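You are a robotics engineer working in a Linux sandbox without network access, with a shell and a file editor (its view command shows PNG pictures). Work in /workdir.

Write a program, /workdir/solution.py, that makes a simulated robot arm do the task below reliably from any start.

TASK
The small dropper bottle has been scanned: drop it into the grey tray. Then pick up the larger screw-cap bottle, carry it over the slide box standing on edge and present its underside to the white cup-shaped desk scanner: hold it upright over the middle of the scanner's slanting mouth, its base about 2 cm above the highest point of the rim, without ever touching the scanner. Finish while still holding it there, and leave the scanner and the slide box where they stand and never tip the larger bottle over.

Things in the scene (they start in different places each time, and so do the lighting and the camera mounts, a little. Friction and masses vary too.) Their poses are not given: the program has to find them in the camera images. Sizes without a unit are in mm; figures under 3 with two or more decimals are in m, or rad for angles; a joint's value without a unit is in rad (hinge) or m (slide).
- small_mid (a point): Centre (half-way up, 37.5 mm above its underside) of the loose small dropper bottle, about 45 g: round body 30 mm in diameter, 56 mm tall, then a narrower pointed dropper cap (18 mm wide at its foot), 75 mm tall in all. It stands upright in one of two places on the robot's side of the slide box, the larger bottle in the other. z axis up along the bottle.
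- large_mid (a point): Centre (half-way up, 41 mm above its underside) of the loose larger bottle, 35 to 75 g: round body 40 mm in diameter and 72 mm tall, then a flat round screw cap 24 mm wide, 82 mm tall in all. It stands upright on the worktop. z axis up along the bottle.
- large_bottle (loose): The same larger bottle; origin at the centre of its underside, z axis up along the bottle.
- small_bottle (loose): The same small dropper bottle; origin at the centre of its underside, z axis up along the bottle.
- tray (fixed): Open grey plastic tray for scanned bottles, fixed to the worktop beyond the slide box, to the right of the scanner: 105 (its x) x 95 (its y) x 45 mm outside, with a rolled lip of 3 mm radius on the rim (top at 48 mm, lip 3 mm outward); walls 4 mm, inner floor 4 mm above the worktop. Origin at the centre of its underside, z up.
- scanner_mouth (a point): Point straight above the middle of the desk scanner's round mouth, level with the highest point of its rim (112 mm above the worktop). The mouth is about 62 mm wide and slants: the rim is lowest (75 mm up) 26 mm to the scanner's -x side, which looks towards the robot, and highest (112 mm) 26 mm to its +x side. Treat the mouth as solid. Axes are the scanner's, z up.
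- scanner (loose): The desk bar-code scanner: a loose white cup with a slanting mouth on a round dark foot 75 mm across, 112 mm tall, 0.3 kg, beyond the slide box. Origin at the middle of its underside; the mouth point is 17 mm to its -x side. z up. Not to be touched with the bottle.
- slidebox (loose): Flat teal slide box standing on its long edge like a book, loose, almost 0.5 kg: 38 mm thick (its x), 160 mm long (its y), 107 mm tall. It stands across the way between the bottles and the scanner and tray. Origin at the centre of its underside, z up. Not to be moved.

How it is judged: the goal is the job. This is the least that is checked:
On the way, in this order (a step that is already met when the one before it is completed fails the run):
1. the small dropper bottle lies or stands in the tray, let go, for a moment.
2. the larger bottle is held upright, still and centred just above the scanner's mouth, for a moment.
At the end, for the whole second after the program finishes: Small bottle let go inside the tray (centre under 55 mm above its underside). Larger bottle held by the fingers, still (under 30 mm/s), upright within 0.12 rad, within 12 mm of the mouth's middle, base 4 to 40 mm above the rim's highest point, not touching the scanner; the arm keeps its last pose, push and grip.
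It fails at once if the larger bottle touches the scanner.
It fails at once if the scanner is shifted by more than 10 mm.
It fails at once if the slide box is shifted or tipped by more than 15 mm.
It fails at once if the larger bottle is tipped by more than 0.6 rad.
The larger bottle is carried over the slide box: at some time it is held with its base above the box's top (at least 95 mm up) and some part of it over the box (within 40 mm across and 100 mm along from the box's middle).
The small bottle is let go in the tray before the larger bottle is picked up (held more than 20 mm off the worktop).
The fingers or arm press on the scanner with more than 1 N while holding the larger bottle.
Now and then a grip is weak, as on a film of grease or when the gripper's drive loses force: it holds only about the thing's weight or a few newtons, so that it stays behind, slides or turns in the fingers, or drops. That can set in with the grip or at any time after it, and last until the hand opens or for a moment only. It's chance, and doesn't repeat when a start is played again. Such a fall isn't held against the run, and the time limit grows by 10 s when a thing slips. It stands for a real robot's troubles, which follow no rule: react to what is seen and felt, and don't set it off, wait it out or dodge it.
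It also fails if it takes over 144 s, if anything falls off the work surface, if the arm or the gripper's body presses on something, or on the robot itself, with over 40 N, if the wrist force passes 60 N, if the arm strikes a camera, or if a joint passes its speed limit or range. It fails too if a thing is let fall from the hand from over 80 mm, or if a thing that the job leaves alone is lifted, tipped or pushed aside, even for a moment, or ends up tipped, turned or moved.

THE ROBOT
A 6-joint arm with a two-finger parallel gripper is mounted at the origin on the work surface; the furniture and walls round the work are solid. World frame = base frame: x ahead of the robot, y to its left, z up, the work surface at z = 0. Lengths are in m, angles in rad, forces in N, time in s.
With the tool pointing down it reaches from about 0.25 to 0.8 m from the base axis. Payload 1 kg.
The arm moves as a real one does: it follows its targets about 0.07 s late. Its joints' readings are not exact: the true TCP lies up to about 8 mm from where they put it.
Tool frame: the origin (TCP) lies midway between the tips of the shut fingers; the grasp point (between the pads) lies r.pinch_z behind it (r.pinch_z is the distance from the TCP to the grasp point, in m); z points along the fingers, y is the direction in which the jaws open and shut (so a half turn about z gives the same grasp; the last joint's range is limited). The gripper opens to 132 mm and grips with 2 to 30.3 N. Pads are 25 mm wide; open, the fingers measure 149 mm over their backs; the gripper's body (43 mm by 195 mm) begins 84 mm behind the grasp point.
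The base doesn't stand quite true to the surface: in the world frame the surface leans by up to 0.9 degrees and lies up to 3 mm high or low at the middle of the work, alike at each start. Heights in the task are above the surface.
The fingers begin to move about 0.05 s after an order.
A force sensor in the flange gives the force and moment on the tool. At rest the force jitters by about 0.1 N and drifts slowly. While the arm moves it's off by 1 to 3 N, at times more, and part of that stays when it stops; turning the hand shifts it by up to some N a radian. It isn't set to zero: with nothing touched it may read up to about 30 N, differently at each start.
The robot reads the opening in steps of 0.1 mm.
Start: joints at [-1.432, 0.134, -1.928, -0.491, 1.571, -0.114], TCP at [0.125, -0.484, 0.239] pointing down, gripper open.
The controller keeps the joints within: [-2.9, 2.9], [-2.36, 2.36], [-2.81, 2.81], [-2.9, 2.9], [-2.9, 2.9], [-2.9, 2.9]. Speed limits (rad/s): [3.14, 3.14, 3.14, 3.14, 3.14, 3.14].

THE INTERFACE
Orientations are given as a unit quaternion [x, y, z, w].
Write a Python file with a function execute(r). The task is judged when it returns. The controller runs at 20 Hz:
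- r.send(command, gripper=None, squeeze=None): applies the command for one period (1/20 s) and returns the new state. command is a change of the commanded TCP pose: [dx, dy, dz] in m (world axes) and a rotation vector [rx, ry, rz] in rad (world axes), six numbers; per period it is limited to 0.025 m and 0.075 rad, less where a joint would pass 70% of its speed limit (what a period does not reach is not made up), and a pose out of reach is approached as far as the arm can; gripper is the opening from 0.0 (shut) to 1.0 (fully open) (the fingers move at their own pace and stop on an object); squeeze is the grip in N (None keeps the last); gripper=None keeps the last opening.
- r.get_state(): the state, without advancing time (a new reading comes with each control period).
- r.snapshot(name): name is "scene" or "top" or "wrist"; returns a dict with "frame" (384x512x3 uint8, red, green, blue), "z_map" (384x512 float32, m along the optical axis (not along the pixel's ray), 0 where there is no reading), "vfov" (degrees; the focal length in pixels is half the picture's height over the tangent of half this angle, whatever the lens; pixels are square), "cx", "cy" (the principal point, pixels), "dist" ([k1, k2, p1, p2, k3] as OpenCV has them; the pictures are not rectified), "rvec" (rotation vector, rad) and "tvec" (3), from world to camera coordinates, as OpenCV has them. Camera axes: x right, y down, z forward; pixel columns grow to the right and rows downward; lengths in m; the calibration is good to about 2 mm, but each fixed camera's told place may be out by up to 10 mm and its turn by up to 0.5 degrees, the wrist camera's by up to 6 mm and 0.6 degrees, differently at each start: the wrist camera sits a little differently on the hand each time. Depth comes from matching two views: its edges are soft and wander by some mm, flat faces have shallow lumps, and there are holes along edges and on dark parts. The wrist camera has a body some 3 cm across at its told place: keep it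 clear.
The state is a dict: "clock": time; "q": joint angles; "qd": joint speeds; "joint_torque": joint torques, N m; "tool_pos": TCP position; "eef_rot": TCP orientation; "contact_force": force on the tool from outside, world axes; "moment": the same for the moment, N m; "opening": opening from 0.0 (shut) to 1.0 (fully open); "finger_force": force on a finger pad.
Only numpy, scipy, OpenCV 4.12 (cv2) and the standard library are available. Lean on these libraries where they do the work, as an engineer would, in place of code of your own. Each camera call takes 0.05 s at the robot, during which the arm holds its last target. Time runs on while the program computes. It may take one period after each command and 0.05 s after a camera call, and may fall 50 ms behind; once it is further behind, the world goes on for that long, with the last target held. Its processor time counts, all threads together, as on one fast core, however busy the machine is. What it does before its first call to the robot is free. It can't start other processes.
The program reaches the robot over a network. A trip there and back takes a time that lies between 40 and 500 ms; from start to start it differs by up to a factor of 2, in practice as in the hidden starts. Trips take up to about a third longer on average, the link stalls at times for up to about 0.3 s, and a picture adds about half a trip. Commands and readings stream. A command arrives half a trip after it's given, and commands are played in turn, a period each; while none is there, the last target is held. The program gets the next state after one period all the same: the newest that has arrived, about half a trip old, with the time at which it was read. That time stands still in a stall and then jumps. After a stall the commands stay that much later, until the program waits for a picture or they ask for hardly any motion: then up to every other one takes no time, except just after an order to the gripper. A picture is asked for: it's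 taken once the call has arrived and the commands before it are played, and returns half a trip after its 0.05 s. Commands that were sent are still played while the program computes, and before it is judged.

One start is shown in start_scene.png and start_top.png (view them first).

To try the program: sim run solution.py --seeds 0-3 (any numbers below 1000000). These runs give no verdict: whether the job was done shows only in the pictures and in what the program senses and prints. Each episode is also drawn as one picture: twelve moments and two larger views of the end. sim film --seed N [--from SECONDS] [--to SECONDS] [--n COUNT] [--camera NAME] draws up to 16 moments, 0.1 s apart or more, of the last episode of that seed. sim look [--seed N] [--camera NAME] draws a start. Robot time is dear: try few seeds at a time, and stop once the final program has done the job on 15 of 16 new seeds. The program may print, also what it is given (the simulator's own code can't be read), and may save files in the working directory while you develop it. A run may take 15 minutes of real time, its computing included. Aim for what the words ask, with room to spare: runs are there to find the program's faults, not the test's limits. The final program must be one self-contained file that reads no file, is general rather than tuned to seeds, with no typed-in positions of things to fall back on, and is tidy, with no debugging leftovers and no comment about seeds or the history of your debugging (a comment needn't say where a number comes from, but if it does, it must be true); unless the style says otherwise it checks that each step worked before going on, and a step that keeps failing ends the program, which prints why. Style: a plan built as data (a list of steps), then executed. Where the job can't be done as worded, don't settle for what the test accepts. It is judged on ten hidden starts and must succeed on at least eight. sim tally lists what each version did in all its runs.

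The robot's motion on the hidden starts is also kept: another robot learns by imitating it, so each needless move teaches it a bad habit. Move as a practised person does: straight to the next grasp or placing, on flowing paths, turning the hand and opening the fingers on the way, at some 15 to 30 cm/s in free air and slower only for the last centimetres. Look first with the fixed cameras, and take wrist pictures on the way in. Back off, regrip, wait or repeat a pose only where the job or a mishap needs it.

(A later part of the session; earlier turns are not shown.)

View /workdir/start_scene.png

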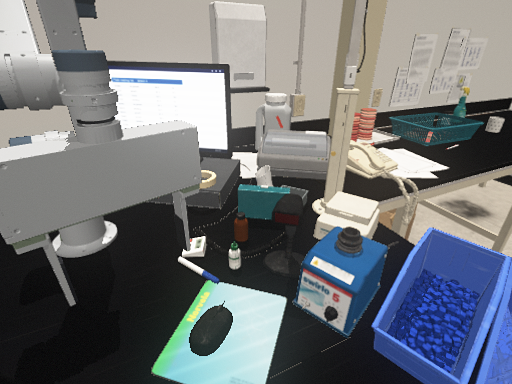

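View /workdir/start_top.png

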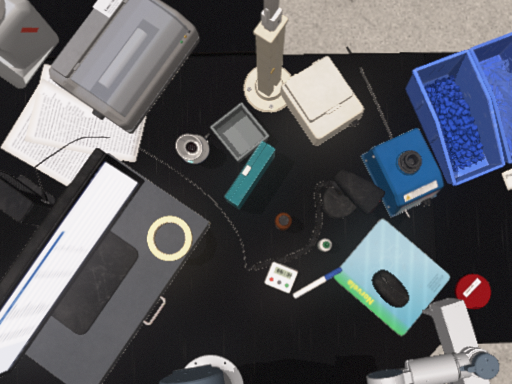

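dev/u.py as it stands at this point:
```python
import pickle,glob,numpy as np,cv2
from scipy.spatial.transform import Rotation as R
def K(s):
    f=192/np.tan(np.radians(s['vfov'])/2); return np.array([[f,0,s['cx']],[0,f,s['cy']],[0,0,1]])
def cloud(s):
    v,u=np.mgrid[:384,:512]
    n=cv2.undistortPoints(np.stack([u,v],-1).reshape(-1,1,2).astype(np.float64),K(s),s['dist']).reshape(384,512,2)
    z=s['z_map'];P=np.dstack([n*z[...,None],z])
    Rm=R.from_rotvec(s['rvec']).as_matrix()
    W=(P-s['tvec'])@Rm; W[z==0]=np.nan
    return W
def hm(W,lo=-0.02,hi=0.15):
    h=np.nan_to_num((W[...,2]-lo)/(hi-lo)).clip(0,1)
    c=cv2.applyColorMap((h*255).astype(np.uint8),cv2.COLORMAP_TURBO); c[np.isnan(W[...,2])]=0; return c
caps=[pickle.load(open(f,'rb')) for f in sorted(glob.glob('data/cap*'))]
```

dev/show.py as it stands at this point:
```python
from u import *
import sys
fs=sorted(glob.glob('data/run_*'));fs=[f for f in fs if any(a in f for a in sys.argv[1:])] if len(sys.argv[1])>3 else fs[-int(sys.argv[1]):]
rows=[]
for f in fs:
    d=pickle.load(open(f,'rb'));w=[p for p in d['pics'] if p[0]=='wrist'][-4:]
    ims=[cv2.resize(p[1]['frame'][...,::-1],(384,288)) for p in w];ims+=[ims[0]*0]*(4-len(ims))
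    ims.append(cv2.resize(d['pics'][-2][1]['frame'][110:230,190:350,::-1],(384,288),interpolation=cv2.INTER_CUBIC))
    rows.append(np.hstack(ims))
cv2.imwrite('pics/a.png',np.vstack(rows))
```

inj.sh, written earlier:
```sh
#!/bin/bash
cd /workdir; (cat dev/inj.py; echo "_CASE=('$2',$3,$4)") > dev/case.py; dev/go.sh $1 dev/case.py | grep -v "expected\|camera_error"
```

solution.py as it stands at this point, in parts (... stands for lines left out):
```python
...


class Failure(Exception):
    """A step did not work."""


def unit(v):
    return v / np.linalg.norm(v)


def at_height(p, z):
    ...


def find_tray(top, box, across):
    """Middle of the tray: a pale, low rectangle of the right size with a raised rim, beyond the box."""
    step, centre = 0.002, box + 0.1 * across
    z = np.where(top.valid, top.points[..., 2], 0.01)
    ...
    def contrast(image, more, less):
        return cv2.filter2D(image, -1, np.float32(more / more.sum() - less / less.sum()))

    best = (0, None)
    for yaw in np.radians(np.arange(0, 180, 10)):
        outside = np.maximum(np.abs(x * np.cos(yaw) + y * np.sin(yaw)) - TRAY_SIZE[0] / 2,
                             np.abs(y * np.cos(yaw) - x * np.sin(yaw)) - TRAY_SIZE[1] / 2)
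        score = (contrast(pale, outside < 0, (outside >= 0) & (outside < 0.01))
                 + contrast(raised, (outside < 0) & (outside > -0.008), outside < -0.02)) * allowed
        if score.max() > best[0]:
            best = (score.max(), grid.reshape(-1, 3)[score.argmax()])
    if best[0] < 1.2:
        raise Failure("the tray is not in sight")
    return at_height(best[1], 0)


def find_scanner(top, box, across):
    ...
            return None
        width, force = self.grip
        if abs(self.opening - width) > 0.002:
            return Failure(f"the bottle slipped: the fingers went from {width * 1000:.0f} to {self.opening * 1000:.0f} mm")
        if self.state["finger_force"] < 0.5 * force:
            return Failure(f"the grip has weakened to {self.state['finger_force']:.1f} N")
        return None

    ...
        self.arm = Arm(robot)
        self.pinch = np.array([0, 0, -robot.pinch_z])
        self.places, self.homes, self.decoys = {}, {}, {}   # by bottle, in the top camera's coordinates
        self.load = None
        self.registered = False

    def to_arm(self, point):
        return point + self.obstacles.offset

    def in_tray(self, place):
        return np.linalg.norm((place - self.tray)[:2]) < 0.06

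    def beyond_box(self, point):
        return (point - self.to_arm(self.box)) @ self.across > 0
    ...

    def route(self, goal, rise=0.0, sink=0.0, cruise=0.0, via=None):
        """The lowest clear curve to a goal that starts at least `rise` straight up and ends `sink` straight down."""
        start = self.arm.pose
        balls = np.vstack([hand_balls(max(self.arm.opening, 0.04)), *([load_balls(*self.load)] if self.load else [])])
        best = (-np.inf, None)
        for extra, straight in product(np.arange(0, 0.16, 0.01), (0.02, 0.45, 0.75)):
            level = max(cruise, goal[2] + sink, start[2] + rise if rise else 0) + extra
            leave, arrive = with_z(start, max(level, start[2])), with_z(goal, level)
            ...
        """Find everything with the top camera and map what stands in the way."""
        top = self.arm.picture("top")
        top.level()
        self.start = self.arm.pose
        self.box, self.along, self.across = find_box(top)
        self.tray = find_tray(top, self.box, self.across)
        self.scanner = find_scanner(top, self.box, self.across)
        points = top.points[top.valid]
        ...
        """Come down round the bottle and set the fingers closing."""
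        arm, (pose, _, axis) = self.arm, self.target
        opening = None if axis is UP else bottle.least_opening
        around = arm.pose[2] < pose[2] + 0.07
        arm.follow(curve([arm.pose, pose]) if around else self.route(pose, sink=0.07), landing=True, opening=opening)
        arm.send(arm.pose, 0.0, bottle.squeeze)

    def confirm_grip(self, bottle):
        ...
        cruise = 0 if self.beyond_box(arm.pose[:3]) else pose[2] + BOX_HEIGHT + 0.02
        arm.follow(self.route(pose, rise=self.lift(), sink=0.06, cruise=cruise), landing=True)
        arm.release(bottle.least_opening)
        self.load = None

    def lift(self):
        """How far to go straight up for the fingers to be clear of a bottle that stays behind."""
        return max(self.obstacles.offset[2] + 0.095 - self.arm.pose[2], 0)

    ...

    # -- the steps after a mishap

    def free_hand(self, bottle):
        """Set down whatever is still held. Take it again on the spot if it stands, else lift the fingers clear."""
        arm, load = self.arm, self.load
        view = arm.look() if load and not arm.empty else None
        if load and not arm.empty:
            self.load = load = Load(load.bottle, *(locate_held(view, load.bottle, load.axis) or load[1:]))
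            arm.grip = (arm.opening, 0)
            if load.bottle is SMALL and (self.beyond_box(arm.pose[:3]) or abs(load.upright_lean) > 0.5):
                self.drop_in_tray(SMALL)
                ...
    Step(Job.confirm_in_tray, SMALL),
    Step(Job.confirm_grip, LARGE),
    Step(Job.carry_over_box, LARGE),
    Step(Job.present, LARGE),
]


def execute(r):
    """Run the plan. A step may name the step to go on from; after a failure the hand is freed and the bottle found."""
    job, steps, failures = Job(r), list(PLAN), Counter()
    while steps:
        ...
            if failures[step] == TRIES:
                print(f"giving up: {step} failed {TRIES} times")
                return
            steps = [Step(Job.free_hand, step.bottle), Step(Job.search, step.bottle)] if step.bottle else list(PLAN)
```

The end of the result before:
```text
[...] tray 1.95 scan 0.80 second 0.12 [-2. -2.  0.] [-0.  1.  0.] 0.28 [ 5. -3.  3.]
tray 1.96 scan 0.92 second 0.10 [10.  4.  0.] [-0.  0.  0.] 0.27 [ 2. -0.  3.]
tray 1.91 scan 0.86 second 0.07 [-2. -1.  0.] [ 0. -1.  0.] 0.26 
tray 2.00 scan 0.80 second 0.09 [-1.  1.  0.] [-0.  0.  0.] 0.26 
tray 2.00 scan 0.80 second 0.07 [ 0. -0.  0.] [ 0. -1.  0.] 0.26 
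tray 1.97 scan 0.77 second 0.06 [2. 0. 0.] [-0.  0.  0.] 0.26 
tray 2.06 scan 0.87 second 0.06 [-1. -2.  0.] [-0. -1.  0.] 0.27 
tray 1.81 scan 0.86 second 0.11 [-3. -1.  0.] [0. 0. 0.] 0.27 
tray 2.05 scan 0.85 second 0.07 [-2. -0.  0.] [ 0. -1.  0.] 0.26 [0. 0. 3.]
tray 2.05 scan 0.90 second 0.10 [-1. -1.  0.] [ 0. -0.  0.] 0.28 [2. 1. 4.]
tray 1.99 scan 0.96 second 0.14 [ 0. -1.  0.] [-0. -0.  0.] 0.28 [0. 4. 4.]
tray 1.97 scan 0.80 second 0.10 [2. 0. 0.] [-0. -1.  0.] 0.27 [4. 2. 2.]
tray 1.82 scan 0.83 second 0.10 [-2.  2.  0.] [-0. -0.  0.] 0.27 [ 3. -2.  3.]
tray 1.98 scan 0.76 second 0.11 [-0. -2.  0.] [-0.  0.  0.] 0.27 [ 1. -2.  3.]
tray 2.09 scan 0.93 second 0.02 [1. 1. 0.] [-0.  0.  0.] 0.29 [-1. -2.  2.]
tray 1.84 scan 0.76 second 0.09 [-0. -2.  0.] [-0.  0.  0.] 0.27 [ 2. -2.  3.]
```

```bash
cd /workdir; cat > dev/inj.py <<'E'

def _inject(rr,J):
    """Fault test: slack fingers for n periods (n>0) or a weak squeeze (n<0), some periods into a carry."""
    who,after,n=_CASE
    send=rr.send; c={'k':0}
    def s(cmd,gripper=None,squeeze=None):
        j=J[0]
        if j.load and j.load.bottle.name.startswith(who) or 0<c['k']<after+n+1:
            c['k']+=1
            if c['k']==after:
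                print('  INJECT',rr.get_state()['clock'],j.arm.pose.round(3))
                if n>0: gripper=j.arm.state['opening']+0.006
                else: squeeze=-n
            if n>0 and c['k']==after+n and gripper is None and j.arm.grip: gripper=0.0
        return send(cmd,gripper=gripper,squeeze=squeeze)
    rr.send=s
E
dev/inj.sh 22 larger 5 3; dev/inj.sh 23 larger 34 -4; dev/inj.sh 24 small 42 4;  dev/inj.sh 25 small 24 4
```

```text
seed 22: ran (30.9 s, 0.41 s of it while the program computed)
  peaks (forces smoothed over 0.04 s; joint_speed as a share of its limit): {'wrist_N': 3.19, 'joint_speed': 0.4}
  printed:
       3.86 locate_bottle ([0.3911, -0.1921, -0.0038], [0.0, 0.0, 1.0])
       5.78 grasp [0.3911, -0.1921, 0.0237] [-26.   0.] w 29.7 f 14.0
    drop in tray (small bottle): the grip has weakened to 1.8 N
       7.11 locate_held ([0.0006, 0.0009, 0.0488], [-0.0013, -0.0095, -1.0])
       7.26 release [0.3911, -0.1921, 0.0475] [-26.   0.]
       8.89 grasp [0.3912, -0.1932, 0.0237] [-26.   0.] w 29.7 f 14.0
      11.35 release [0.619, -0.0796, 0.0347] [-7.  0.]
      14.84 locate_bottle ([0.3398, -0.3094, -0.0043], [0.0, 0.0, 1.0])
      16.73 grasp [0.343, -0.3123, 0.024] [-42.  22.] w 39.6 f 20.0
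    carry over box (larger bottle): the grip has weakened to 9.5 N
      17.80 locate_held ([-0.0149, 0.0016, 0.0241], [0.3863, -0.0148, -0.9223])
      INJECT 17.8 [ 0.343 -0.312  0.028 -0.73   0.384]
      17.93 release [0.343, -0.3123, 0.0277] [-42.  22.]
      19.47 grasp [0.3415, -0.3132, 0.0245] [-42.  22.] w 39.6 f 20.0
    carry over box (larger bottle): the grip has weakened to 6.3 N
      20.52 locate_held ([-0.0169, 0.0021, 0.0252], [0.419, -0.0158, -0.9078])
      20.68 release [0.3415, -0.3132, 0.0282] [-42.  22.]
      22.18 grasp [0.3387, -0.3135, 0.0245] [-42.  22.] w 39.6 f 20.0
      25.66 locate_held ([-0.0135, 0.0025, 0.0264], [0.3931, -0.0184, -0.9193])
      25.73 locate_mouth [0.5541, 0.0348, 0.1106]
      27.73 locate_held ([-0.0127, 0.0023, 0.0267], [0.3788, -0.0183, -0.9253])
    presented: 1.2 mm off the middle, 20 mm above the rim, tilted 0.02 rad
      end 27.7 20194599830 offset [0.0011, -0.0004, -0.0038] scanner [0.5501, 0.0286, 0.1082] pose [30. 22.]
seed 22 drawn, picture: /workdir/pics/film_25_22.png
1 run
seed 23: ran (29.51 s, 0.26 s of it while the program computed)
  peaks (forces smoothed over 0.04 s; joint_speed as a share of its limit): {'wrist_N': 2.04, 'joint_speed': 0.36}
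  printed:
       3.25 locate_bottle ([0.3438, -0.2823, -0.0033], [0.0, 0.0, 1.0])
       4.79 grasp [0.3438, -0.2823, 0.0242] [-4.  0.] w 29.7 f 14.0
    drop in tray (small bottle): the grip has weakened to 3.5 N
       6.33 locate_held ([0.0009, 0.0002, 0.0335], [0.0128, -0.0009, -0.9999])
       7.70 release [0.3425, -0.2819, 0.0321] [-9.  1.]
       9.06 grasp [0.344, -0.2823, 0.0242] [-9.  1.] w 29.7 f 14.0
      11.73 release [0.6223, -0.0855, 0.0352] [-8.  1.]
      14.61 locate_bottle ([0.3815, -0.1875, -0.0028], [0.0, 0.0, 1.0])
      16.16 grasp [0.3815, -0.1875, 0.0247] [-26.   0.] w 39.6 f 20.0
      INJECT 17.8083 [ 0.526 -0.034  0.176  0.245  0.   ]
    carry over box (larger bottle): the grip has weakened to 4.0 N
      19.24 locate_held ([0.0016, 0.0003, 0.0286], [-0.0007, 0.0035, -1.0])
      21.59 release [0.3806, -0.1866, 0.0272] [-26.  -0.]
      22.79 grasp [0.3818, -0.1876, 0.0242] [-26.  -0.] w 39.6 f 20.0
      25.32 locate_held ([0.0026, 0.0003, 0.0274], [-0.0036, 0.0051, -1.0])
      25.32 locate_mouth [0.578, 0.0242, 0.1116]
      26.96 locate_held ([0.0026, 0.0003, 0.0273], [-0.0047, -0.0014, -1.0])
    presented: 0.7 mm off the middle, 21 mm above the rim, tilted 0.00 rad
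      end 27.0 20230766577 offset [-0.0032, 0.0004, -0.0033] scanner [0.5778, 0.0214, 0.1087] pose [18. -0.]
seed 23 drawn, picture: /workdir/pics/film_26_23.png
1 run
seed 24: ran (21.07 s, 0.41 s of it while the program computed)
  peaks (forces smoothed over 0.04 s; joint_speed as a share of its limit): {'wrist_N': 1.5, 'joint_speed': 0.35}
  printed:
       3.55 locate_bottle ([0.3501, -0.3074, -0.0035], [0.0, 0.0, 1.0])
       5.29 grasp [0.3524, -0.3078, 0.0243] [-10.  12.] w 29.7 f 14.0
      INJECT 7.35 [ 0.62  -0.092  0.117  0.201  0.209]
    drop in tray (small bottle): the grip has weakened to 0.0 N
      12.29 locate_bottle ([0.4007, -0.1726, -0.0026], [0.0, 0.0, 1.0])
      14.07 grasp [0.4007, -0.1726, 0.0249] [-9.  0.] w 39.6 f 20.0
      16.48 locate_held ([0.0015, -0.0004, 0.0284], [-0.0078, 0.0115, -0.9999])
      16.52 locate_mouth [0.5699, 0.0086, 0.1121]
      18.28 locate_held ([0.0014, -0.0001, 0.0283], [-0.0064, 0.0079, -0.9999])
    presented: 0.9 mm off the middle, 21 mm above the rim, tilted 0.01 rad
      end 18.3 20253768232 offset [0.0049, -0.0174, -0.0035] scanner [0.568, 0.013, 0.1085] pose [19.  0.]
seed 24 drawn, picture: /workdir/pics/film_27_24.png
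1 run
seed 25: ran (20.16 s, 0.4 s of it while the program computed)
  peaks (forces smoothed over 0.04 s; joint_speed as a share of its limit): {'wrist_N': 2.49, 'joint_speed': 0.38}
  printed:
       3.74 locate_bottle ([0.3893, -0.1765, -0.0034], [0.0, 0.0, 1.0])
       5.36 grasp [0.3893, -0.1765, 0.0241] [-5.  0.] w 29.7 f 14.0
      INJECT 6.5417 [ 0.51  -0.135  0.162 -0.128  0.   ]
    drop in tray (small bottle): the grip has weakened to 0.0 N
      10.97 locate_bottle ([0.3468, -0.2777, -0.004], [0.0, 0.0, 1.0])
      12.57 grasp [0.3487, -0.2792, 0.0237] [-38.  12.] w 39.6 f 20.0
      15.60 locate_held ([-0.0079, 0.0003, 0.0265], [0.2169, 0.0002, -0.9762])
      15.65 locate_mouth [0.5558, 0.0059, 0.111]
      17.43 locate_held ([-0.0075, -0.0, 0.0266], [0.2114, 0.0077, -0.9774])
    presented: 1.0 mm off the middle, 20 mm above the rim, tilted 0.01 rad
      end 17.4 20275725155 offset [0.0068, -0.002, -0.0034] scanner [0.5536, 0.0018, 0.1086] pose [25. 12.]
seed 25 drawn, picture: /workdir/pics/film_28_25.png
1 run
```

```bash
cd /workdir; python3 - <<'E'
import sys;sys.path.insert(0,'dev')
from u import *
for f in sorted(glob.glob('data/run_*')):
    d=pickle.load(open(f,'rb'));L=d['log']
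    idx=[i for i,l in enumerate(L) if l[1]==0.0]
    for i in idx:
        seq=[];
        for l in L[i+1:i+140]:
            if l[1] not in(None,0.0):break
            seq.append((l[2]['clock'],l[2]['finger_force'],l[2]['opening']*132,l[2]['tool_pos'][2]))
        a=np.array(seq)
        if len(a)==0: continue
        on=np.argmax(a[:,1]>.3);a=a[on:]
        bad=a[:,1]<.9*a[:,1].max()
        print(f[9:-4],'%.1f'%a[0,0],'max %.1f'%a[:,1].max(),'min %.1f'%a[min(2,len(a)-1):,1].min(), '' if not bad[1:].any() else ' '.join('%.2f:%.1f'%(t-a[0,0],x) for t,x,w,z in a[max(np.argmax(bad[1:])-2,0):][:12]))
E
python3 dev/show.py 20253768232 20275725155 20194599830
```

View /workdir/pics/a.png

```text
19487602615 4.4 max 14.0 min 14.0 
19487602615 12.0 max 20.0 min 20.0 
19488421769 5.5 max 14.0 min 14.0 
19488421769 13.5 max 20.0 min 20.0 
19489110839 5.0 max 14.0 min 14.0 
19489110839 13.2 max 20.0 min 20.0 
19729231109 4.9 max 14.0 min 14.0 
19729231109 11.8 max 20.0 min 20.0 
19729748032 4.8 max 14.0 min 14.0 
19729748032 11.9 max 20.0 min 20.0 
19730808845 5.5 max 14.0 min 14.0 
19730808845 13.2 max 20.0 min 20.0 
19731500283 4.7 max 14.1 min 14.0 
19731500283 13.1 max 20.0 min 20.0 
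19743680531 5.1 max 14.0 min 14.0 
19743680531 12.7 max 20.0 min 20.0 
19744504622 5.8 max 14.0 min 14.0 
19744504622 13.8 max 20.0 min 3.4 1.45:20.0 1.50:20.0 1.53:20.0 1.58:6.3 1.65:3.4 1.67:20.0 1.72:20.0 1.78:20.0 1.82:20.0 1.88:20.0 1.94:20.0 1.99:20.0
19824829310 6.0 max 14.0 min 14.0 
19824829310 13.6 max 20.0 min 20.0 
19827592720 5.3 max 14.0 min 14.0 
19827592720 13.0 max 20.0 min 5.3 0.00:20.0 0.00:20.0 0.16:5.3
19827592720 18.1 max 20.0 min 20.0 
19848841117 5.0 max 14.0 min 14.0 
19848841117 12.2 max 20.0 min 20.0 
19849090909 5.2 max 14.0 min 14.0 
19849090909 12.4 max 20.0 min 20.0 
19850816124 5.8 max 14.1 min 14.0 
19850816124 13.6 max 20.0 min 20.0 
19859920738 5.4 max 14.0 min 14.0 
19859920738 13.4 max 11.2 min 0.0 0.00:11.2 0.03:3.5 0.06:2.1 0.11:1.6 0.20:1.6 0.25:1.6 0.28:1.6 0.32:1.6 0.39:1.6 0.43:1.6 0.48:1.6 0.53:1.6
19859920738 19.4 max 20.0 min 20.0 
19955821788 5.5 max 14.0 min 14.0 
19955821788 6.3 max 14.0 min 0.0 0.10:14.0 0.16:14.0 0.21:14.0 0.26:0.0 0.31:0.0 0.34:0.0 0.39:0.0 1.99:0.0 2.04:0.0 2.08:0.0 2.13:0.0 2.18:0.0
19955821788 13.8 max 14.0 min 13.9 
19955821788 23.1 max 20.0 min 20.0 
19995298682 5.5 max 14.0 min 14.0 
19995298682 13.1 max 20.0 min 20.0 
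19995298682 14.3 max 20.0 min 0.0 0.15:20.0 0.19:20.0 0.24:20.0 0.29:0.4 0.35:0.0 0.40:0.0 0.43:0.0 2.98:0.0 3.05:0.0 3.08:0.0 3.13:0.0 3.19:0.0
19995298682 22.6 max 19.9 min 19.9 
19995298682 35.1 max 20.0 min 2.1 0.00:20.0 0.06:6.3 0.11:2.4 0.15:2.2 0.21:2.1 1.10:2.1 1.15:2.1 1.25:2.1
19995298682 37.8 max 20.0 min 18.8 
20194599830 5.7 max 14.0 min 1.3 0.11:14.0 0.12:14.0 0.18:14.0 0.25:1.8 0.30:1.4 0.33:1.3 0.33:1.3 1.39:1.3 1.43:1.3 1.53:1.3
20194599830 8.9 max 14.0 min 14.0 
20194599830 16.7 max 20.0 min 6.1 0.00:20.0 0.05:9.5 0.08:6.8 0.13:6.2 0.23:6.1
20194599830 19.5 max 20.0 min 1.1 0.00:20.0 0.05:6.3 0.12:1.2 0.17:1.1 0.21:1.1 1.11:20.0 1.16:20.0 1.21:20.0
20194599830 22.2 max 20.0 min 20.0 
20230766577 4.8 max 14.0 min 2.9 0.70:14.0 0.74:14.0 0.80:14.0 0.85:3.5 0.88:2.9 0.95:14.0 1.00:14.0 1.62:14.0 1.67:14.0 1.72:14.0 1.77:14.0 1.83:14.0
20230766577 9.0 max 14.0 min 14.0 
20230766577 16.2 max 20.0 min 4.0 1.84:20.0 1.88:20.0 1.96:20.0 3.12:4.0 3.18:4.0 3.22:4.0 3.25:4.0 3.32:4.0 3.36:4.0 3.43:4.0 3.48:4.0 3.52:4.0
20230766577 22.8 max 20.0 min 20.0 
20253768232 5.2 max 14.0 min 14.0 
20253768232 7.6 max 14.0 min 0.0 0.05:14.0 0.12:14.0 0.17:14.0 0.23:0.0 0.28:0.0 0.33:0.0 0.37:0.0 1.12:0.0 1.18:0.0 1.22:0.0 1.28:0.0 1.32:0.0
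20253768232 14.1 max 20.0 min 20.0 
20275725155 5.3 max 14.0 min 14.0 
20275725155 6.9 max 14.0 min 0.0 0.03:14.0 0.09:14.0 0.14:14.0 0.19:0.0 0.23:0.0 0.29:0.0 0.34:0.0 1.64:0.0 1.69:0.0 1.74:0.0 1.79:0.0 1.84:0.0
20275725155 12.6 max 20.0 min 20.0
```

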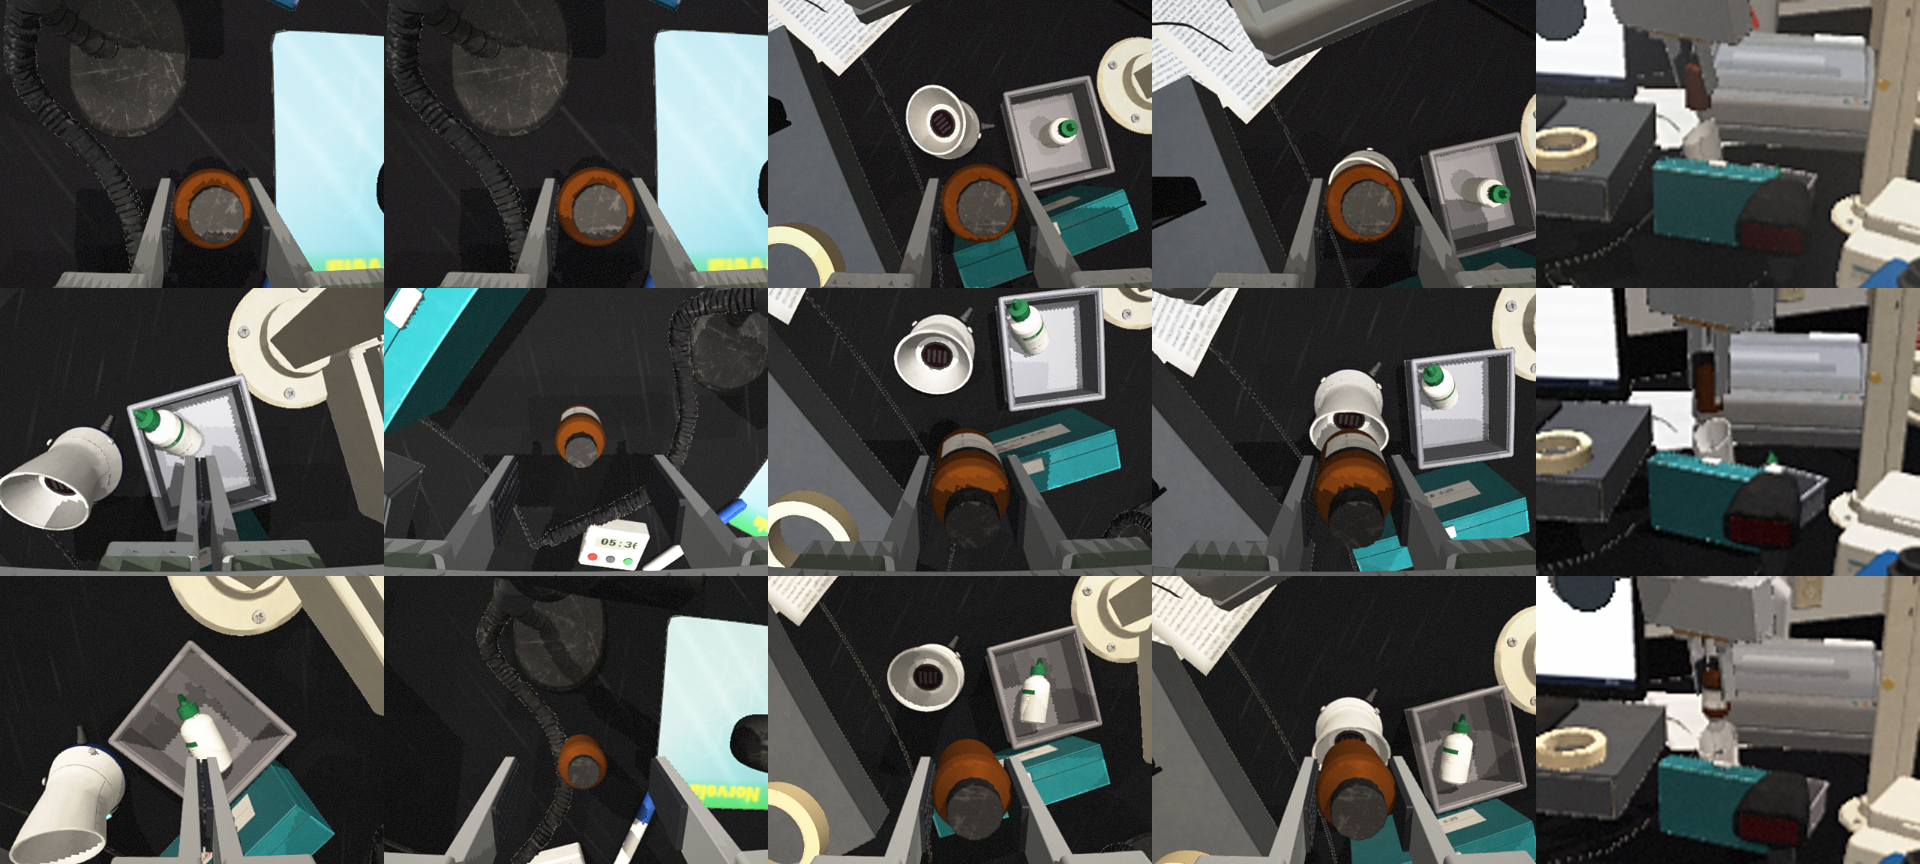

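```bash
cd /workdir; python3 - <<'E'
exec(open('dev/ed.py').read())
rep('''    """A step did not work."""
''','''    """A step did not work."""


class GripFault(Failure):
    """The fingers' opening or force changed while they held a bottle."""
''')
rep('return Failure(f"the bottle slipped: the fingers went from','return GripFault(f"the fingers slipped from')
rep('return Failure(f"the grip has','return GripFault(f"the grip has')
rep('''    """Middle of the tray: a pale, low rectangle of the right size with a raised rim, beyond the box."""''','''    """Middle and yaw of the tray: a pale, low rectangle of the right size with a raised rim, beyond the box."""''')
rep("    best = (0, None)\n    for yaw","    best = (0, None, None)\n    for yaw")
rep("best = (score.max(), grid.reshape(-1, 3)[score.argmax()])","best = (score.max(), grid.reshape(-1, 3)[score.argmax()], yaw)")
rep("    return at_height(best[1], 0)\n","    return at_height(best[1], 0), best[2]\n")
rep("self.tray = find_tray","self.tray, self.tray_yaw = find_tray")
rep("        return np.linalg.norm((place - self.tray)[:2]) < 0.06\n","""        offset = Rotation.from_rotvec(-self.tray_yaw * UP).apply(place - self.tray)
        return np.abs(offset[:2]).max() < max(TRAY_SIZE) / 2
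""")
rep('''        start = self.arm.pose
        balls''','''        start = self.arm.pose
        if start[2] < goal[2] + sink and np.linalg.norm((goal - start) * [1, 1, 0, 0.06, 0.06]) < 0.012:
            return curve([start, goal])
        balls''')
rep('''        around = arm.pose[2] < pose[2] + 0.07
        arm.follow(curve([arm.pose, pose]) if around else self.route(pose, sink=0.07), landing=True, opening=opening)
''','''        arm.follow(self.route(pose, sink=0.07), landing=True, opening=opening)
''')
rep('''    def free_hand(self, bottle):
''','''    def inspect_load(self, _):
        """See how the bottle sits now. Go on with the broken-off step if the grip is firm and the bottle well in it."""
        arm, (step, why) = self.arm, self.mishap
        if self.load is None or arm.empty:
            return None
        view = arm.look()
        seen = None if arm.empty else locate_held(view, self.load.bottle, self.load.axis)
        if seen is None:
            return None
        turned = np.linalg.norm(seen[1] - self.load.axis)
        self.load = Load(self.load.bottle, *seen)
        seated = turned < 0.1 and (self.pinch - self.load.base) @ self.load.axis < GRIP_HEIGHT + 0.009
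        return step if isinstance(why, GripFault) and step in PLAN and seated and not arm.grip_fault() else None

    def free_hand(self, bottle):
''')
rep('''        view = arm.look() if load and not arm.empty else None
        if load and not arm.empty:
            self.load = load = Load(load.bottle, *(locate_held(view, load.bottle, load.axis) or load[1:]))
''','''        if load and not arm.empty:
''')
rep('''            steps = [Step(Job.free_hand, step.bottle), Step(Job.search, step.bottle)] if step.bottle else list(PLAN)
''','''            job.mishap = (step, why)
            steps = [Step(action, step.bottle) for action in RECOVERY] if step.bottle else list(PLAN)
''')
rep('''    Step(Job.present, LARGE),
]
''','''    Step(Job.present, LARGE),
]
RECOVERY = [Job.inspect_load, Job.free_hand, Job.search]
''')
rep('''    """Run the plan. A step may name the step to go on from; after a failure the hand is freed and the bottle found."""''','''    """Run the plan. After a failure the recovery steps run, until one of them names the step to go on from."""''')
rep('''        self.load = None
        self.registered = False
''','''        self.load = None
        self.target = None                                  # (hand's pose, base, axis) for the coming grasp
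        self.mishap = None                                  # the last failed step, and why
        self.registered = False                             # whether the top camera's offset has been measured
''')
save()
E
awk 'length>120{print FILENAME": "FNR": "length}' solution.py; sed -n '1,100p;560,1100p' solution.py
```

```text
solution.py: 180: 126
solution.py: 253: 125
solution.py: 305: 121
solution.py: 447: 121
solution.py: 454: 126
solution.py: 467: 124
solution.py: 699: 123
solution.py: 733: 124
solution.py: 737: 123
solution.py: 752: 121
solution.py: 755: 121
solution.py: 769: 131
solution.py: 778: 134
solution.py: 838: 122
"""Drop the dropper bottle into the tray, then present the larger bottle to the desk scanner.

The top camera gives the layout and a height map for clearance; the wrist camera, calibrated
on the fingers, gives the precise poses on the way in. The job is the list PLAN at the end.
"""
from collections import Counter
from dataclasses import dataclass
from itertools import product
from typing import Callable, NamedTuple

import cv2
import numpy as np
from scipy import ndimage
from scipy.interpolate import BSpline
from scipy.optimize import least_squares
from scipy.spatial.transform import Rotation

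UP = np.array([0.0, 0.0, 1.0])
PERIOD = 0.05

# The hand, in the tool frame.
MAX_OPENING = 0.132
PAD_HALF_WIDTH = 0.0125
PAD_LENGTH = 0.0515
FINGER_THICKNESS = 0.0085
BODY_START = 0.0955
BODY_HALF = (0.0215, 0.0975)
CAMERA_AT = np.array([0.0746, -0.0086, -0.154])
CAMERA_TURN = Rotation.from_euler("ZX", [np.pi / 2, -0.275])
CAMERA_RADIUS = 0.02

# The arm's links.
SHOULDER_HEIGHT, UPPER_ARM, FOREARM, WRIST_LINK, WRIST_OFFSET, HAND_LENGTH = 0.251, 0.363, 0.331, 0.156, 0.057, 0.216

# Motion.
SPEED, TURN_RATE, ACCELERATION = 0.28, 1.1, 0.9
LANDING_SPEED = 0.05
MARGIN = 0.025              # room wanted between the hand or its load and anything else
BUMP_FORCE = 15.0
GAP = 0.02                  # between the rim's highest point and the presented bottle
DROP = 0.007                # between the tray's floor and the bottle as it is let go
GRIP_HEIGHT = 0.039         # of the grasp point above a standing bottle's underside
LEANS = np.radians([0, 12, 22])
TRIES = 5

# The things.
BOX_HEIGHT = 0.107
TRAY_SIZE, TRAY_RIM, TRAY_FLOOR = (0.111, 0.101), 0.048, 0.004
RIM_TOP, RIM_LOW, RIM_REACH = 0.112, 0.075, 0.026
RIM_RADIUS = 0.0305


@dataclass(frozen=True, eq=False)
class Bottle:
    name: str
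    profile: np.ndarray     # outline as (radius, height)
    colour: str             # the colour that marks it,
    mark_height: float      # the height at which that colour shows from above,
    mark_width: float       # and how wide it is there
    squeeze: float

    @property
    def radius(self):
        return self.profile[:, 0].max()

    @property
    def height(self):
        return self.profile[:, 1].max()

    @property
    def opening(self):
        """Of the fingers, to come down round it."""
        return 2 * self.radius + 0.036

    @property
    def least_opening(self):
        """The same where room is short."""
        return 2 * self.radius + 0.016


SMALL = Bottle("small bottle", colour="green", mark_height=0.066, mark_width=0.018, squeeze=14.0, profile=np.array(
    [(0, 0), (15, 0), (15, 47), (13, 51), (9, 53), (9, 64), (4, 66), (2, 75), (0, 75)]) / 1000)
LARGE = Bottle("larger bottle", colour="amber", mark_height=0.055, mark_width=0.04, squeeze=20.0, profile=np.array(
    [(0, 0), (20, 0), (20, 58), (17, 64), (12, 67), (12, 82), (0, 82)]) / 1000)

COLOURS = {                 # HSV bounds
    "teal": ((80, 90, 40), (98, 255, 255)),
    "green": ((55, 70, 35), (80, 255, 255)),
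    "amber": ((2, 120, 30), (20, 255, 255)),
}


class Failure(Exception):
    """A step did not work."""


class GripFault(Failure):
    """The fingers' opening or force changed while they held a bottle."""



    @property
    def empty(self):
        """Whether the fingers have shut on nothing."""
        return self.opening < 0.004

    def read_pose(self, yaw_near):
        matrix = Rotation.from_quat(self.state["eef_rot"]).as_matrix()
        yaw = np.arctan2(matrix[0, 1], -matrix[1, 1])
        yaw = yaw_near + (yaw - yaw_near + np.pi) % (2 * np.pi) - np.pi
        return np.r_[self.state["tool_pos"], yaw, np.arctan2(matrix[2, 0], -matrix[2, 2])]

    def send(self, pose, opening=None, squeeze=None):
        turn = (turn_of(pose) * turn_of(self.pose).inv()).as_rotvec()
        self.state = self.robot.send(np.r_[pose[:3] - self.pose[:3], turn], squeeze=squeeze,
                                     gripper=None if opening is None else min(opening / MAX_OPENING, 1.0))
        self.pose = np.array(pose)

    def hold(self, seconds, opening=None):
        for i in range(round(seconds / PERIOD)):
            self.send(self.pose, opening if i == 0 else None)

    def grip_fault(self):
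        """What has gone wrong with the grip, if anything."""
        if self.grip is None:
            return None
        width, force = self.grip
        if abs(self.opening - width) > 0.002:
            return GripFault(f"the fingers slipped from {width * 1000:.0f} to {self.opening * 1000:.0f} mm")
        if self.state["finger_force"] < 0.5 * force:
            return GripFault(f"the grip has weakened to {self.state['finger_force']:.1f} N")
        return None

    def check_grip(self):
        if fault := self.grip_fault():
            raise fault

    def follow(self, path, landing=False, opening=None):
        """Move along a path, setting the opening on the way; brake if the grip gives, back off from a bump."""
        poses = timed(path, landing)
        forces = [self.state["contact_force"]]
        for i, pose in enumerate(poses):
            self.send(pose, opening if i == len(poses) * 2 // 5 else None)
            forces.append(self.state["contact_force"])
            if np.linalg.norm(forces[-1] - forces[-12:][0]) > BUMP_FORCE:
                for back in timed(np.vstack([pose, poses[i::-1][:14]]), landing=False):
                    self.send(back)
                raise Failure("the hand bumped into something")
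            if fault := self.grip_fault():
                for ahead in i + np.cumsum([0.75, 0.5, 0.25]):
                    self.send(resample(poses, np.arange(len(poses)), ahead))
                raise fault

    def wait_for_fingers(self):
        """Hold still until the closing fingers have stopped."""
        for _ in range(60):
            before = self.state
            self.send(self.pose)
            fresh = self.state["clock"] > before["clock"]
            stopped = abs(self.state["opening"] - before["opening"]) * MAX_OPENING < 0.0003
            if fresh and stopped and (self.state["finger_force"] > 0.3 or self.empty):
                return

    def release(self, opening):
        self.grip = None
        self.hold(0.3, opening)

    def picture(self, camera):
        view = View(self.robot.snapshot(camera))
        self.state = self.robot.get_state()
        return view

    def look(self):
        """A wrist picture, corrected for the camera's mounting, with its points in the tool frame too."""
        view = self.picture("wrist")
        if np.linalg.norm(self.state["tool_pos"] - self.pose[:3]) > 0.005:
            self.hold(0.3)
            view = self.picture("wrist")
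            self.pose = self.read_pose(self.pose[3])
        turn = Rotation.from_matrix(view.turn.T) * CAMERA_TURN.inv()
        view.opening = self.opening
        view.local = (view.points - np.float32(view.eye - turn.apply(CAMERA_AT))) @ np.float32(turn.as_matrix())
        if self.camera_error is None:
            self.camera_error = camera_error(view.local[view.valid], self.opening)
        view.local -= np.float32(self.camera_error)
        view.shift(-turn.apply(self.camera_error))
        x, y, z = np.moveaxis(view.local, -1, 0)
        on_hand = (np.abs(x) < 0.03) & (np.abs(y) < self.opening / 2 + 0.02) & (z < 0.008) | (z < -0.08)
        view.free = view.valid & ~on_hand
        return view


# ---------------------------------------------------------------- the steps

class Load(NamedTuple):
    """A bottle in the hand, with its base and axis in the tool frame."""
    bottle: Bottle
    base: np.ndarray
    axis: np.ndarray

    @property
    def upright_lean(self):
        """The hand's lean at which the bottle is upright."""
        return np.arctan2(self.axis[0], -self.axis[2])


class Job:
    """What is known about the bench, and the steps that act on it."""

    def __init__(self, robot):
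        self.arm = Arm(robot)
        self.pinch = np.array([0, 0, -robot.pinch_z])
        self.places, self.homes, self.decoys = {}, {}, {}   # by bottle, in the top camera's coordinates
        self.load = None
        self.target = None                                  # (hand's pose, base, axis) for the coming grasp
        self.mishap = None                                  # the last failed step, and why
        self.registered = False                             # whether the top camera's offset has been measured

    def to_arm(self, point):
        return point + self.obstacles.offset

    def in_tray(self, place):
        offset = Rotation.from_rotvec(-self.tray_yaw * UP).apply(place - self.tray)
        return np.abs(offset[:2]).max() < max(TRAY_SIZE) / 2

    def beyond_box(self, point):
        return (point - self.to_arm(self.box)) @ self.across > 0

    # -- choosing poses and paths

    def best_pose(self, local, target, opening, turns=None, leans=LEANS, prefer=None, floor=-np.inf):
        """(cost, pose) of the roomiest natural pose with the tool's point `local` at `target`.

        It is chosen among the (yaw, lean) pairs `turns`, or else among all yaws at the given leans.
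        """
        natural = np.arctan2(target[1], target[0])
        prefer = natural if prefer is None else prefer
        if turns is None:
            turns = [(prefer + yaw, lean) for yaw in np.radians(np.arange(-150, 151, 5)) for lean in leans]
        poses = np.array([(0, 0, 0, natural + (yaw - natural + np.pi) % (2 * np.pi) - np.pi, lean) for yaw, lean in turns])
        poses[:, :3] = target - turn_of(poses).apply(local)
        poses[:, 2] = np.maximum(poses[:, 2], floor + PAD_HALF_WIDTH * np.abs(np.sin(poses[:, 4])))
        room = self.obstacles.clearance(poses, hand_balls(opening, finger_radius=-0.01))
        cost = 150 * (MARGIN - room).clip(0) + np.abs(poses[:, 3] - prefer) + 1.5 * np.abs(poses[:, 4])
        cost[room < 0.006] = np.inf
        return cost.min(), poses[cost.argmin()]

    @staticmethod
    def cheapest(options, what):
        cost, pose = min(options, key=lambda option: option[0])
        if not np.isfinite(cost):
            raise Failure(f"there is no room for the hand {what}")
        return pose

    def route(self, goal, rise=0.0, sink=0.0, cruise=0.0, via=None):
        """The lowest clear curve to a goal that starts at least `rise` straight up and ends `sink` straight down."""
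        start = self.arm.pose
        if start[2] < goal[2] + sink and np.linalg.norm((goal - start) * [1, 1, 0, 0.06, 0.06]) < 0.012:
            return curve([start, goal])
        balls = np.vstack([hand_balls(max(self.arm.opening, 0.04)), *([load_balls(*self.load)] if self.load else [])])
        best = (-np.inf, None)
        for extra, straight in product(np.arange(0, 0.16, 0.01), (0.02, 0.45, 0.75)):
            level = max(cruise, goal[2] + sink, start[2] + rise if rise else 0) + extra
            leave, arrive = with_z(start, max(level, start[2])), with_z(goal, level)
            climb, descent = leave[2] - start[2], level - goal[2]
            controls = [start]
            if climb > 0:
                controls += [with_z(start, start[2] + np.clip(2 * rise - climb, straight * climb, 0.8 * climb)), leave]
            if via is not None:
                controls.append(np.r_[via[:2], level, (start[3:] + goal[3:]) / 2])
            elif climb > 0 and np.linalg.norm((goal - start)[:2]) > 0.2:
                controls += [leave + (arrive - leave) * share for share in (0.3, 0.7)]
            if descent > 0:
                controls += [arrive, with_z(goal, goal[2] + np.clip(2 * sink - descent, straight * descent, 0.8 * descent))]
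            path = curve([*controls, goal])
            # The ends may be tight; the room has to grow as the path leaves them.
            samples = path[::3]
            moved = np.minimum(*(np.linalg.norm((samples - end)[:, :4] * [1, 1, 0, 0.1], axis=1) for end in (start, goal)))
            room = self.obstacles.clearance(samples, balls)
            spare = (room - np.minimum(MARGIN, 2 * moved))[moved > 0.004].min(initial=0)
            if spare > -0.004:
                return path
            if spare > best[0] + 0.002:
                best = (spare, path)
        if best[0] < 0.005 - MARGIN:
            raise Failure("there is no clear path")
        return best[1]

    def standing_grasp(self, bottle, base, prefer=None, leans=LEANS):
        """Where to take a standing bottle; the small one so that the hand will also fit in at the tray."""
        options = []
        for lean in leans:
            cost, pose = self.best_pose(self.pinch, base + GRIP_HEIGHT * UP, bottle.opening, leans=[lean], prefer=prefer)
            if bottle is SMALL:
                over_tray = self.to_arm(self.tray) + (TRAY_FLOOR + DROP + GRIP_HEIGHT) * UP
                cost += min(self.best_pose(self.pinch, over_tray, bottle.least_opening, leans=[lean])[0] - 1.5 * lean, 5)
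            options.append((cost, pose))
        return self.cheapest(options, f"at the {bottle.name}")

    def fallen_grasp(self, view, bottle, base, axis):
        """Where to take a bottle that lies; the larger one so that the hand can then stand it up."""
        middle = base + 0.03 * axis
        heading, slope = np.arctan2(axis[1], axis[0]), np.arccos(axis[2])
        floor = min(landing_height(view, bottle, middle, axis) + 0.004, middle[2] + 0.002)
        options = []
        for yaw, to_upright in ((heading, slope), (heading + np.pi, -slope)):
            for lean in np.radians(np.arange(-50, 51, 10)):
                cost, pose = self.best_pose(self.pinch, middle, bottle.least_opening, [(yaw, lean)], floor=floor)
                if bottle is LARGE and np.isfinite(cost):
                    cost += self.stand_pose(self.load_at(pose, bottle, base, axis))[0] if abs(lean + to_upright) < 1.25 else np.inf
                options.append((cost, pose))
        return self.cheapest(options, f"at the fallen {bottle.name}")

    def stand_pose(self, load):
        """(cost, pose) for standing the load where one of the bottles began, its own place for choice."""
        options = []
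        for bottle, home in self.homes.items():
            if bottle is load.bottle or bottle not in self.obstacles.standing:
                cost, pose = self.best_pose(load.base, self.to_arm(home) + 0.002 * UP, load.bottle.opening, leans=[load.upright_lean])
                options.append((cost + (bottle is not load.bottle), pose))
        return min(options, key=lambda option: option[0])

    @staticmethod
    def load_at(pose, bottle, base, axis):
        to_tool = turn_of(pose).inv()
        return Load(bottle, to_tool.apply(base - pose[:3]), to_tool.apply(axis))

    def measure_load(self, view):
        """Update where the bottle sits in the fingers; how far it has moved since it was last measured."""
        bottle, base, axis = self.load
        self.arm.check_grip()
        seen = locate_held(view, bottle, axis)
        if seen is None:
            raise Failure(f"the {bottle.name} is not seen in the fingers")
        self.load = Load(bottle, *seen)
        return np.linalg.norm(self.load.base - base)

    # -- the steps of the plan

    def survey(self):
        """Find everything with the top camera and map what stands in the way."""
        top = self.arm.picture("top")
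        top.level()
        self.start = self.arm.pose
        self.box, self.along, self.across = find_box(top)
        self.tray, self.tray_yaw = find_tray(top, self.box, self.across)
        self.scanner = find_scanner(top, self.box, self.across)
        points = top.points[top.valid]
        reach = self.start[:2]
        on_arm = np.clip(points[:, :2] @ reach / (reach @ reach), 0, 1)[:, None] * reach
        keep = np.linalg.norm(points[:, :2] - on_arm, axis=1) > 0.16

        def before_box(place):
            return (place - self.box) @ self.across < -0.03 and np.linalg.norm(place - self.box) < 0.45

        for bottle in (SMALL, LARGE):
            place = spot_bottle(top, bottle, before_box, standing=True)
            if place is None:
                raise Failure(f"the {bottle.name} is not in sight")
            self.places[bottle] = self.homes[bottle] = place
            keep &= np.linalg.norm((points - place)[:, :2], axis=1) > 0.035
            alike = top.points[top.mask(bottle.colour) & top.valid, :2]
            self.decoys[bottle] = alike[np.linalg.norm(alike - place[:2], axis=1) > 0.035]
        box_top = [self.box + a * self.along + b * self.across + (BOX_HEIGHT + 0.003) * UP
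                   for a in np.arange(-0.08, 0.081, 0.004) for b in np.arange(-0.018, 0.019, 0.004)]
        self.obstacles = Obstacles(np.vstack([points[keep], box_top]))

    def approach(self, bottle):
        """Come above the bottle and take its exact pose with the wrist camera."""
        arm = self.arm
        self.obstacles.standing = {LARGE: self.places[LARGE]} if bottle is SMALL else {}
        near = self.to_arm(self.places[bottle])
        at_home = np.linalg.norm(self.places[bottle] - self.homes[bottle]) < 0.03
        above = near + (bottle.height + 0.035) * UP
        if at_home:
            hover = with_z(self.standing_grasp(bottle, near), above[2])
        else:
            options = [self.best_pose(np.zeros(3), above + more * UP, bottle.opening) for more in (0.02, 0.06, 0.12)]
            hover = self.cheapest([(cost + i, pose) for i, (cost, pose) in enumerate(options)], f"over the {bottle.name}")
        arm.follow(self.route(hover, rise=max(near[2] + 0.09 - arm.pose[2], 0)), opening=bottle.opening)
        view = arm.look()
        base, axis = locate_bottle(view, bottle, near)
        if not self.registered:
            self.obstacles.offset, self.registered = base - self.places[bottle], True
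        for _ in range(10):
            self.places[bottle] = at_height(base + 0.5 * bottle.height * axis - self.obstacles.offset, 0)
            if axis is UP:
                pose = self.standing_grasp(bottle, base, hover[3], [hover[4]] if at_home else LEANS)
                break
            before, view = base, arm.look()
            base, axis = locate_bottle(view, bottle, self.to_arm(self.places[bottle]))
            if np.linalg.norm(base - before) < 0.003:
                pose = self.fallen_grasp(view, bottle, base, axis)
                break
        else:
            raise Failure(f"the {bottle.name} keeps rolling")
        self.target = (pose, base, axis)

    def close_on(self, bottle):
        """Come down round the bottle and set the fingers closing."""
        arm, (pose, _, axis) = self.arm, self.target
        opening = None if axis is UP else bottle.least_opening
        arm.follow(self.route(pose, sink=0.07), landing=True, opening=opening)
        arm.send(arm.pose, 0.0, bottle.squeeze)

    def confirm_grip(self, bottle):
        arm = self.arm
        arm.wait_for_fingers()
        if abs(arm.opening - 2 * bottle.radius) > 0.004:
            raise Failure(f"the fingers closed to {arm.opening * 1000:.0f} mm, not on the {bottle.name}'s body")
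        pose, base, axis = self.target
        arm.grip, self.load = (arm.opening, bottle.squeeze), self.load_at(pose, bottle, base, axis)
        if arm.state["finger_force"] < 0.5 * bottle.squeeze:
            arm.hold(0.1)
        arm.check_grip()
        if bottle is LARGE and axis is not UP:
            raise Failure(f"the {bottle.name} has to be stood up")

    def drop_in_tray(self, bottle):
        """Lower the bottle into the middle of the tray, as far as there is room for the hand, and let go."""
        arm = self.arm
        middle = self.load.base + 0.5 * bottle.height * self.load.axis
        upright = abs(turn_of(arm.pose).apply(self.load.axis)[2])
        below = 0.5 * bottle.height * upright + bottle.radius * np.sqrt(max(1 - upright ** 2, 0))
        options = []
        for more in np.arange(0, 0.05, 0.008):
            target = self.to_arm(self.tray) + (TRAY_FLOOR + DROP + below + more) * UP
            cost, pose = self.best_pose(middle, target, bottle.least_opening, leans=[arm.pose[4]])
            options.append((cost + 200 * more, pose))
        pose = self.cheapest(options, "at the tray")
        cruise = 0 if self.beyond_box(arm.pose[:3]) else pose[2] + BOX_HEIGHT + 0.02
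        arm.follow(self.route(pose, rise=self.lift(), sink=0.06, cruise=cruise), landing=True)
        arm.release(bottle.least_opening)
        self.load = None

    def lift(self):
        """How far to go straight up for the fingers to be clear of a bottle that stays behind."""
        return max(self.obstacles.offset[2] + 0.095 - self.arm.pose[2], 0)

    def confirm_in_tray(self, bottle):
        top = self.arm.picture("top")
        top.level()
        if spot_bottle(top, bottle, self.in_tray) is None:
            raise Failure(f"the {bottle.name} is not in the tray")

    def carry_over_box(self, bottle):
        """Carry the bottle over the box to just short of the scanner, and look at both."""
        arm = self.arm
        mouth, box, here = self.to_arm(self.scanner), self.to_arm(self.box), arm.pose[:3]
        via = None
        if not self.beyond_box(here):
            crossing = here + (mouth - here) * ((box - here) @ self.across) / ((mouth - here) @ self.across)
            via = box + np.clip((crossing - box) @ self.along, -0.05, 0.05) * self.along
        way = unit(at_height(mouth - (box if via is None else via), 0))
        heading = np.arctan2(way[1], way[0])
        final = self.best_pose(self.load.base, mouth + GAP * UP, arm.opening, leans=[arm.pose[4]],
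                               prefer=np.clip(arm.pose[3], heading - 0.5, heading + 0.5))
        short = self.cheapest([final], "over the scanner") + np.r_[-0.065 * way + 0.02 * UP, 0, 0]
        arm.follow(self.route(short, rise=self.lift(), via=via))
        view = arm.look()
        moved = self.measure_load(view)
        self.mouth = locate_mouth(view, mouth)
        if moved > 0.018 or moved > 0.006 and self.measure_load(arm.look()) > 0.003:
            raise Failure(f"the {bottle.name} is sliding in the fingers")

    def present(self, bottle):
        """Bring the bottle's base over the mouth, and see that it is there and upright."""
        arm, wanted = self.arm, self.mouth + GAP * UP
        for _ in range(3):
            tilted = abs(self.load.upright_lean - arm.pose[4]) > 0.04
            pose = pose_with(self.load.base, wanted, arm.pose[3], self.load.upright_lean if tilted else arm.pose[4])
            corner = with_z(pose, arm.pose[2]) if arm.pose[2] > pose[2] else with_z(arm.pose, pose[2])
            arm.follow(curve([arm.pose, corner, pose]), landing=True)
            arm.hold(0.3)
            if self.measure_load(arm.look()) > 0.008:
                break
            turn = turn_of(arm.pose)
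            miss = arm.state["tool_pos"] + turn.apply(self.load.base) - wanted
            tilt = np.arccos(min(turn.apply(self.load.axis)[2], 1))
            if np.linalg.norm(miss[:2]) < 0.005 and abs(miss[2]) < 0.006 and tilt < 0.07:
                print(f"presented: {np.linalg.norm(miss[:2]) * 1000:.1f} mm off the middle, "
                      f"{(GAP + miss[2]) * 1000:.0f} mm above the rim, tilted {tilt:.2f} rad")
                return
        raise Failure(f"the {bottle.name} does not stay put in the fingers")

    # -- the steps after a mishap

    def inspect_load(self, _):
        """See how the bottle sits now. Go on with the broken-off step if the grip is firm and the bottle well in it."""
        arm, (step, why) = self.arm, self.mishap
        if self.load is None or arm.empty:
            return None
        view = arm.look()
        seen = None if arm.empty else locate_held(view, self.load.bottle, self.load.axis)
        if seen is None:
            return None
        turned = np.linalg.norm(seen[1] - self.load.axis)
        self.load = Load(self.load.bottle, *seen)
        seated = turned < 0.1 and (self.pinch - self.load.base) @ self.load.axis < GRIP_HEIGHT + 0.009
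        return step if isinstance(why, GripFault) and step in PLAN and seated and not arm.grip_fault() else None

    def free_hand(self, bottle):
        """Set down whatever is still held. Take it again on the spot if it stands, else lift the fingers clear."""
        arm, load = self.arm, self.load
        if load and not arm.empty:
            arm.grip = (arm.opening, 0)
            if load.bottle is SMALL and (self.beyond_box(arm.pose[:3]) or abs(load.upright_lean) > 0.5):
                self.drop_in_tray(SMALL)
                return Step(Job.approach, LARGE)
            base = self.set_down()
            if load.bottle is bottle and -0.1 < arm.pose[4] < LEANS[-1] + 0.1:
                self.target = (pose_with(self.pinch, base + GRIP_HEIGHT * UP, *arm.pose[3:]), base, UP)
                return Step(Job.close_on, bottle)
        elif not arm.empty and arm.state["finger_force"] > 0.3:
            arm.release(arm.opening + 0.016)
        self.load = arm.grip = None
        if self.lift():
            arm.follow(curve([arm.pose, with_z(arm.pose, arm.pose[2] + self.lift() + 0.025)]))
        return None

    def set_down(self):
        """Stand the load on the worktop, straight below if it is still over its place; where its base then is."""
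        arm, load = self.arm, self.load
        floor = self.obstacles.offset[2]
        base = arm.pose[:3] + turn_of(arm.pose).apply(load.base)
        at_home = np.linalg.norm((base - self.to_arm(self.homes[load.bottle]))[:2]) < 0.015
        if at_home and abs(load.upright_lean - arm.pose[4]) < 0.15:
            if base[2] > floor + 0.004:
                pose = pose_with(load.base, at_height(base, floor + 0.001), arm.pose[3], load.upright_lean)
                arm.follow(curve([arm.pose, pose]), landing=True)
        else:
            pose = self.cheapest([self.stand_pose(load)], f"to set the {load.bottle.name} down")
            arm.follow(self.route(pose, rise=self.lift(), sink=0.06), landing=True)
            base = pose[:3] + turn_of(pose).apply(load.base)
        arm.hold(0.15)
        arm.release(load.bottle.opening)
        self.load, self.places[load.bottle] = None, at_height(base - self.obstacles.offset, 0)
        return at_height(base, floor)

    def search(self, bottle):
        """Find a bottle again: under the hand, from above, and from above with the arm out of the way."""
        arm = self.arm

        def is_new(place):
            return (np.linalg.norm(self.decoys[bottle] - place[:2], axis=1).min(initial=1) > 0.012
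                    and 0.2 < np.linalg.norm(place) < 0.8)

        for camera in ("wrist", "top", "aside"):
            if camera == "aside":
                arm.follow(self.route(self.start, rise=self.lift()))
            if camera == "wrist":
                view = arm.look()
                view.shift(-self.obstacles.offset)
            else:
                view = arm.picture("top")
                view.level()
            place = spot_bottle(view, bottle, is_new)
            if place is not None:
                self.places[bottle] = place
                done = bottle is SMALL and self.in_tray(place)
                return Step(Job.approach, LARGE if done else bottle)
        raise Failure(f"the {bottle.name} is nowhere to be seen")


class Step(NamedTuple):
    action: Callable
    bottle: Bottle = None

    def __str__(self):
        return self.action.__name__.replace("_", " ") + (f" ({self.bottle.name})" if self.bottle else "")


PLAN = [
    Step(Job.survey),
    Step(Job.approach, SMALL),
    Step(Job.close_on, SMALL),
    Step(Job.confirm_grip, SMALL),
    Step(Job.drop_in_tray, SMALL),
    Step(Job.approach, LARGE),
    Step(Job.close_on, LARGE),
    Step(Job.confirm_in_tray, SMALL),
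    Step(Job.confirm_grip, LARGE),
    Step(Job.carry_over_box, LARGE),
    Step(Job.present, LARGE),
]
RECOVERY = [Job.inspect_load, Job.free_hand, Job.search]


def execute(r):
    """Run the plan. After a failure the recovery steps run, until one of them names the step to go on from."""
    job, steps, failures = Job(r), list(PLAN), Counter()
    while steps:
        step = steps.pop(0)
        try:
            resume = step.action(job, step.bottle) if step.bottle else step.action(job)
            if resume:
                steps = PLAN[PLAN.index(resume):]
        except Failure as why:
            print(f"{step}: {why}")
            failures[step] += 1
            if failures[step] == TRIES:
                print(f"giving up: {step} failed {TRIES} times")
                return
            job.mishap = (step, why)
            steps = [Step(action, step.bottle) for action in RECOVERY] if step.bottle else list(PLAN)
```

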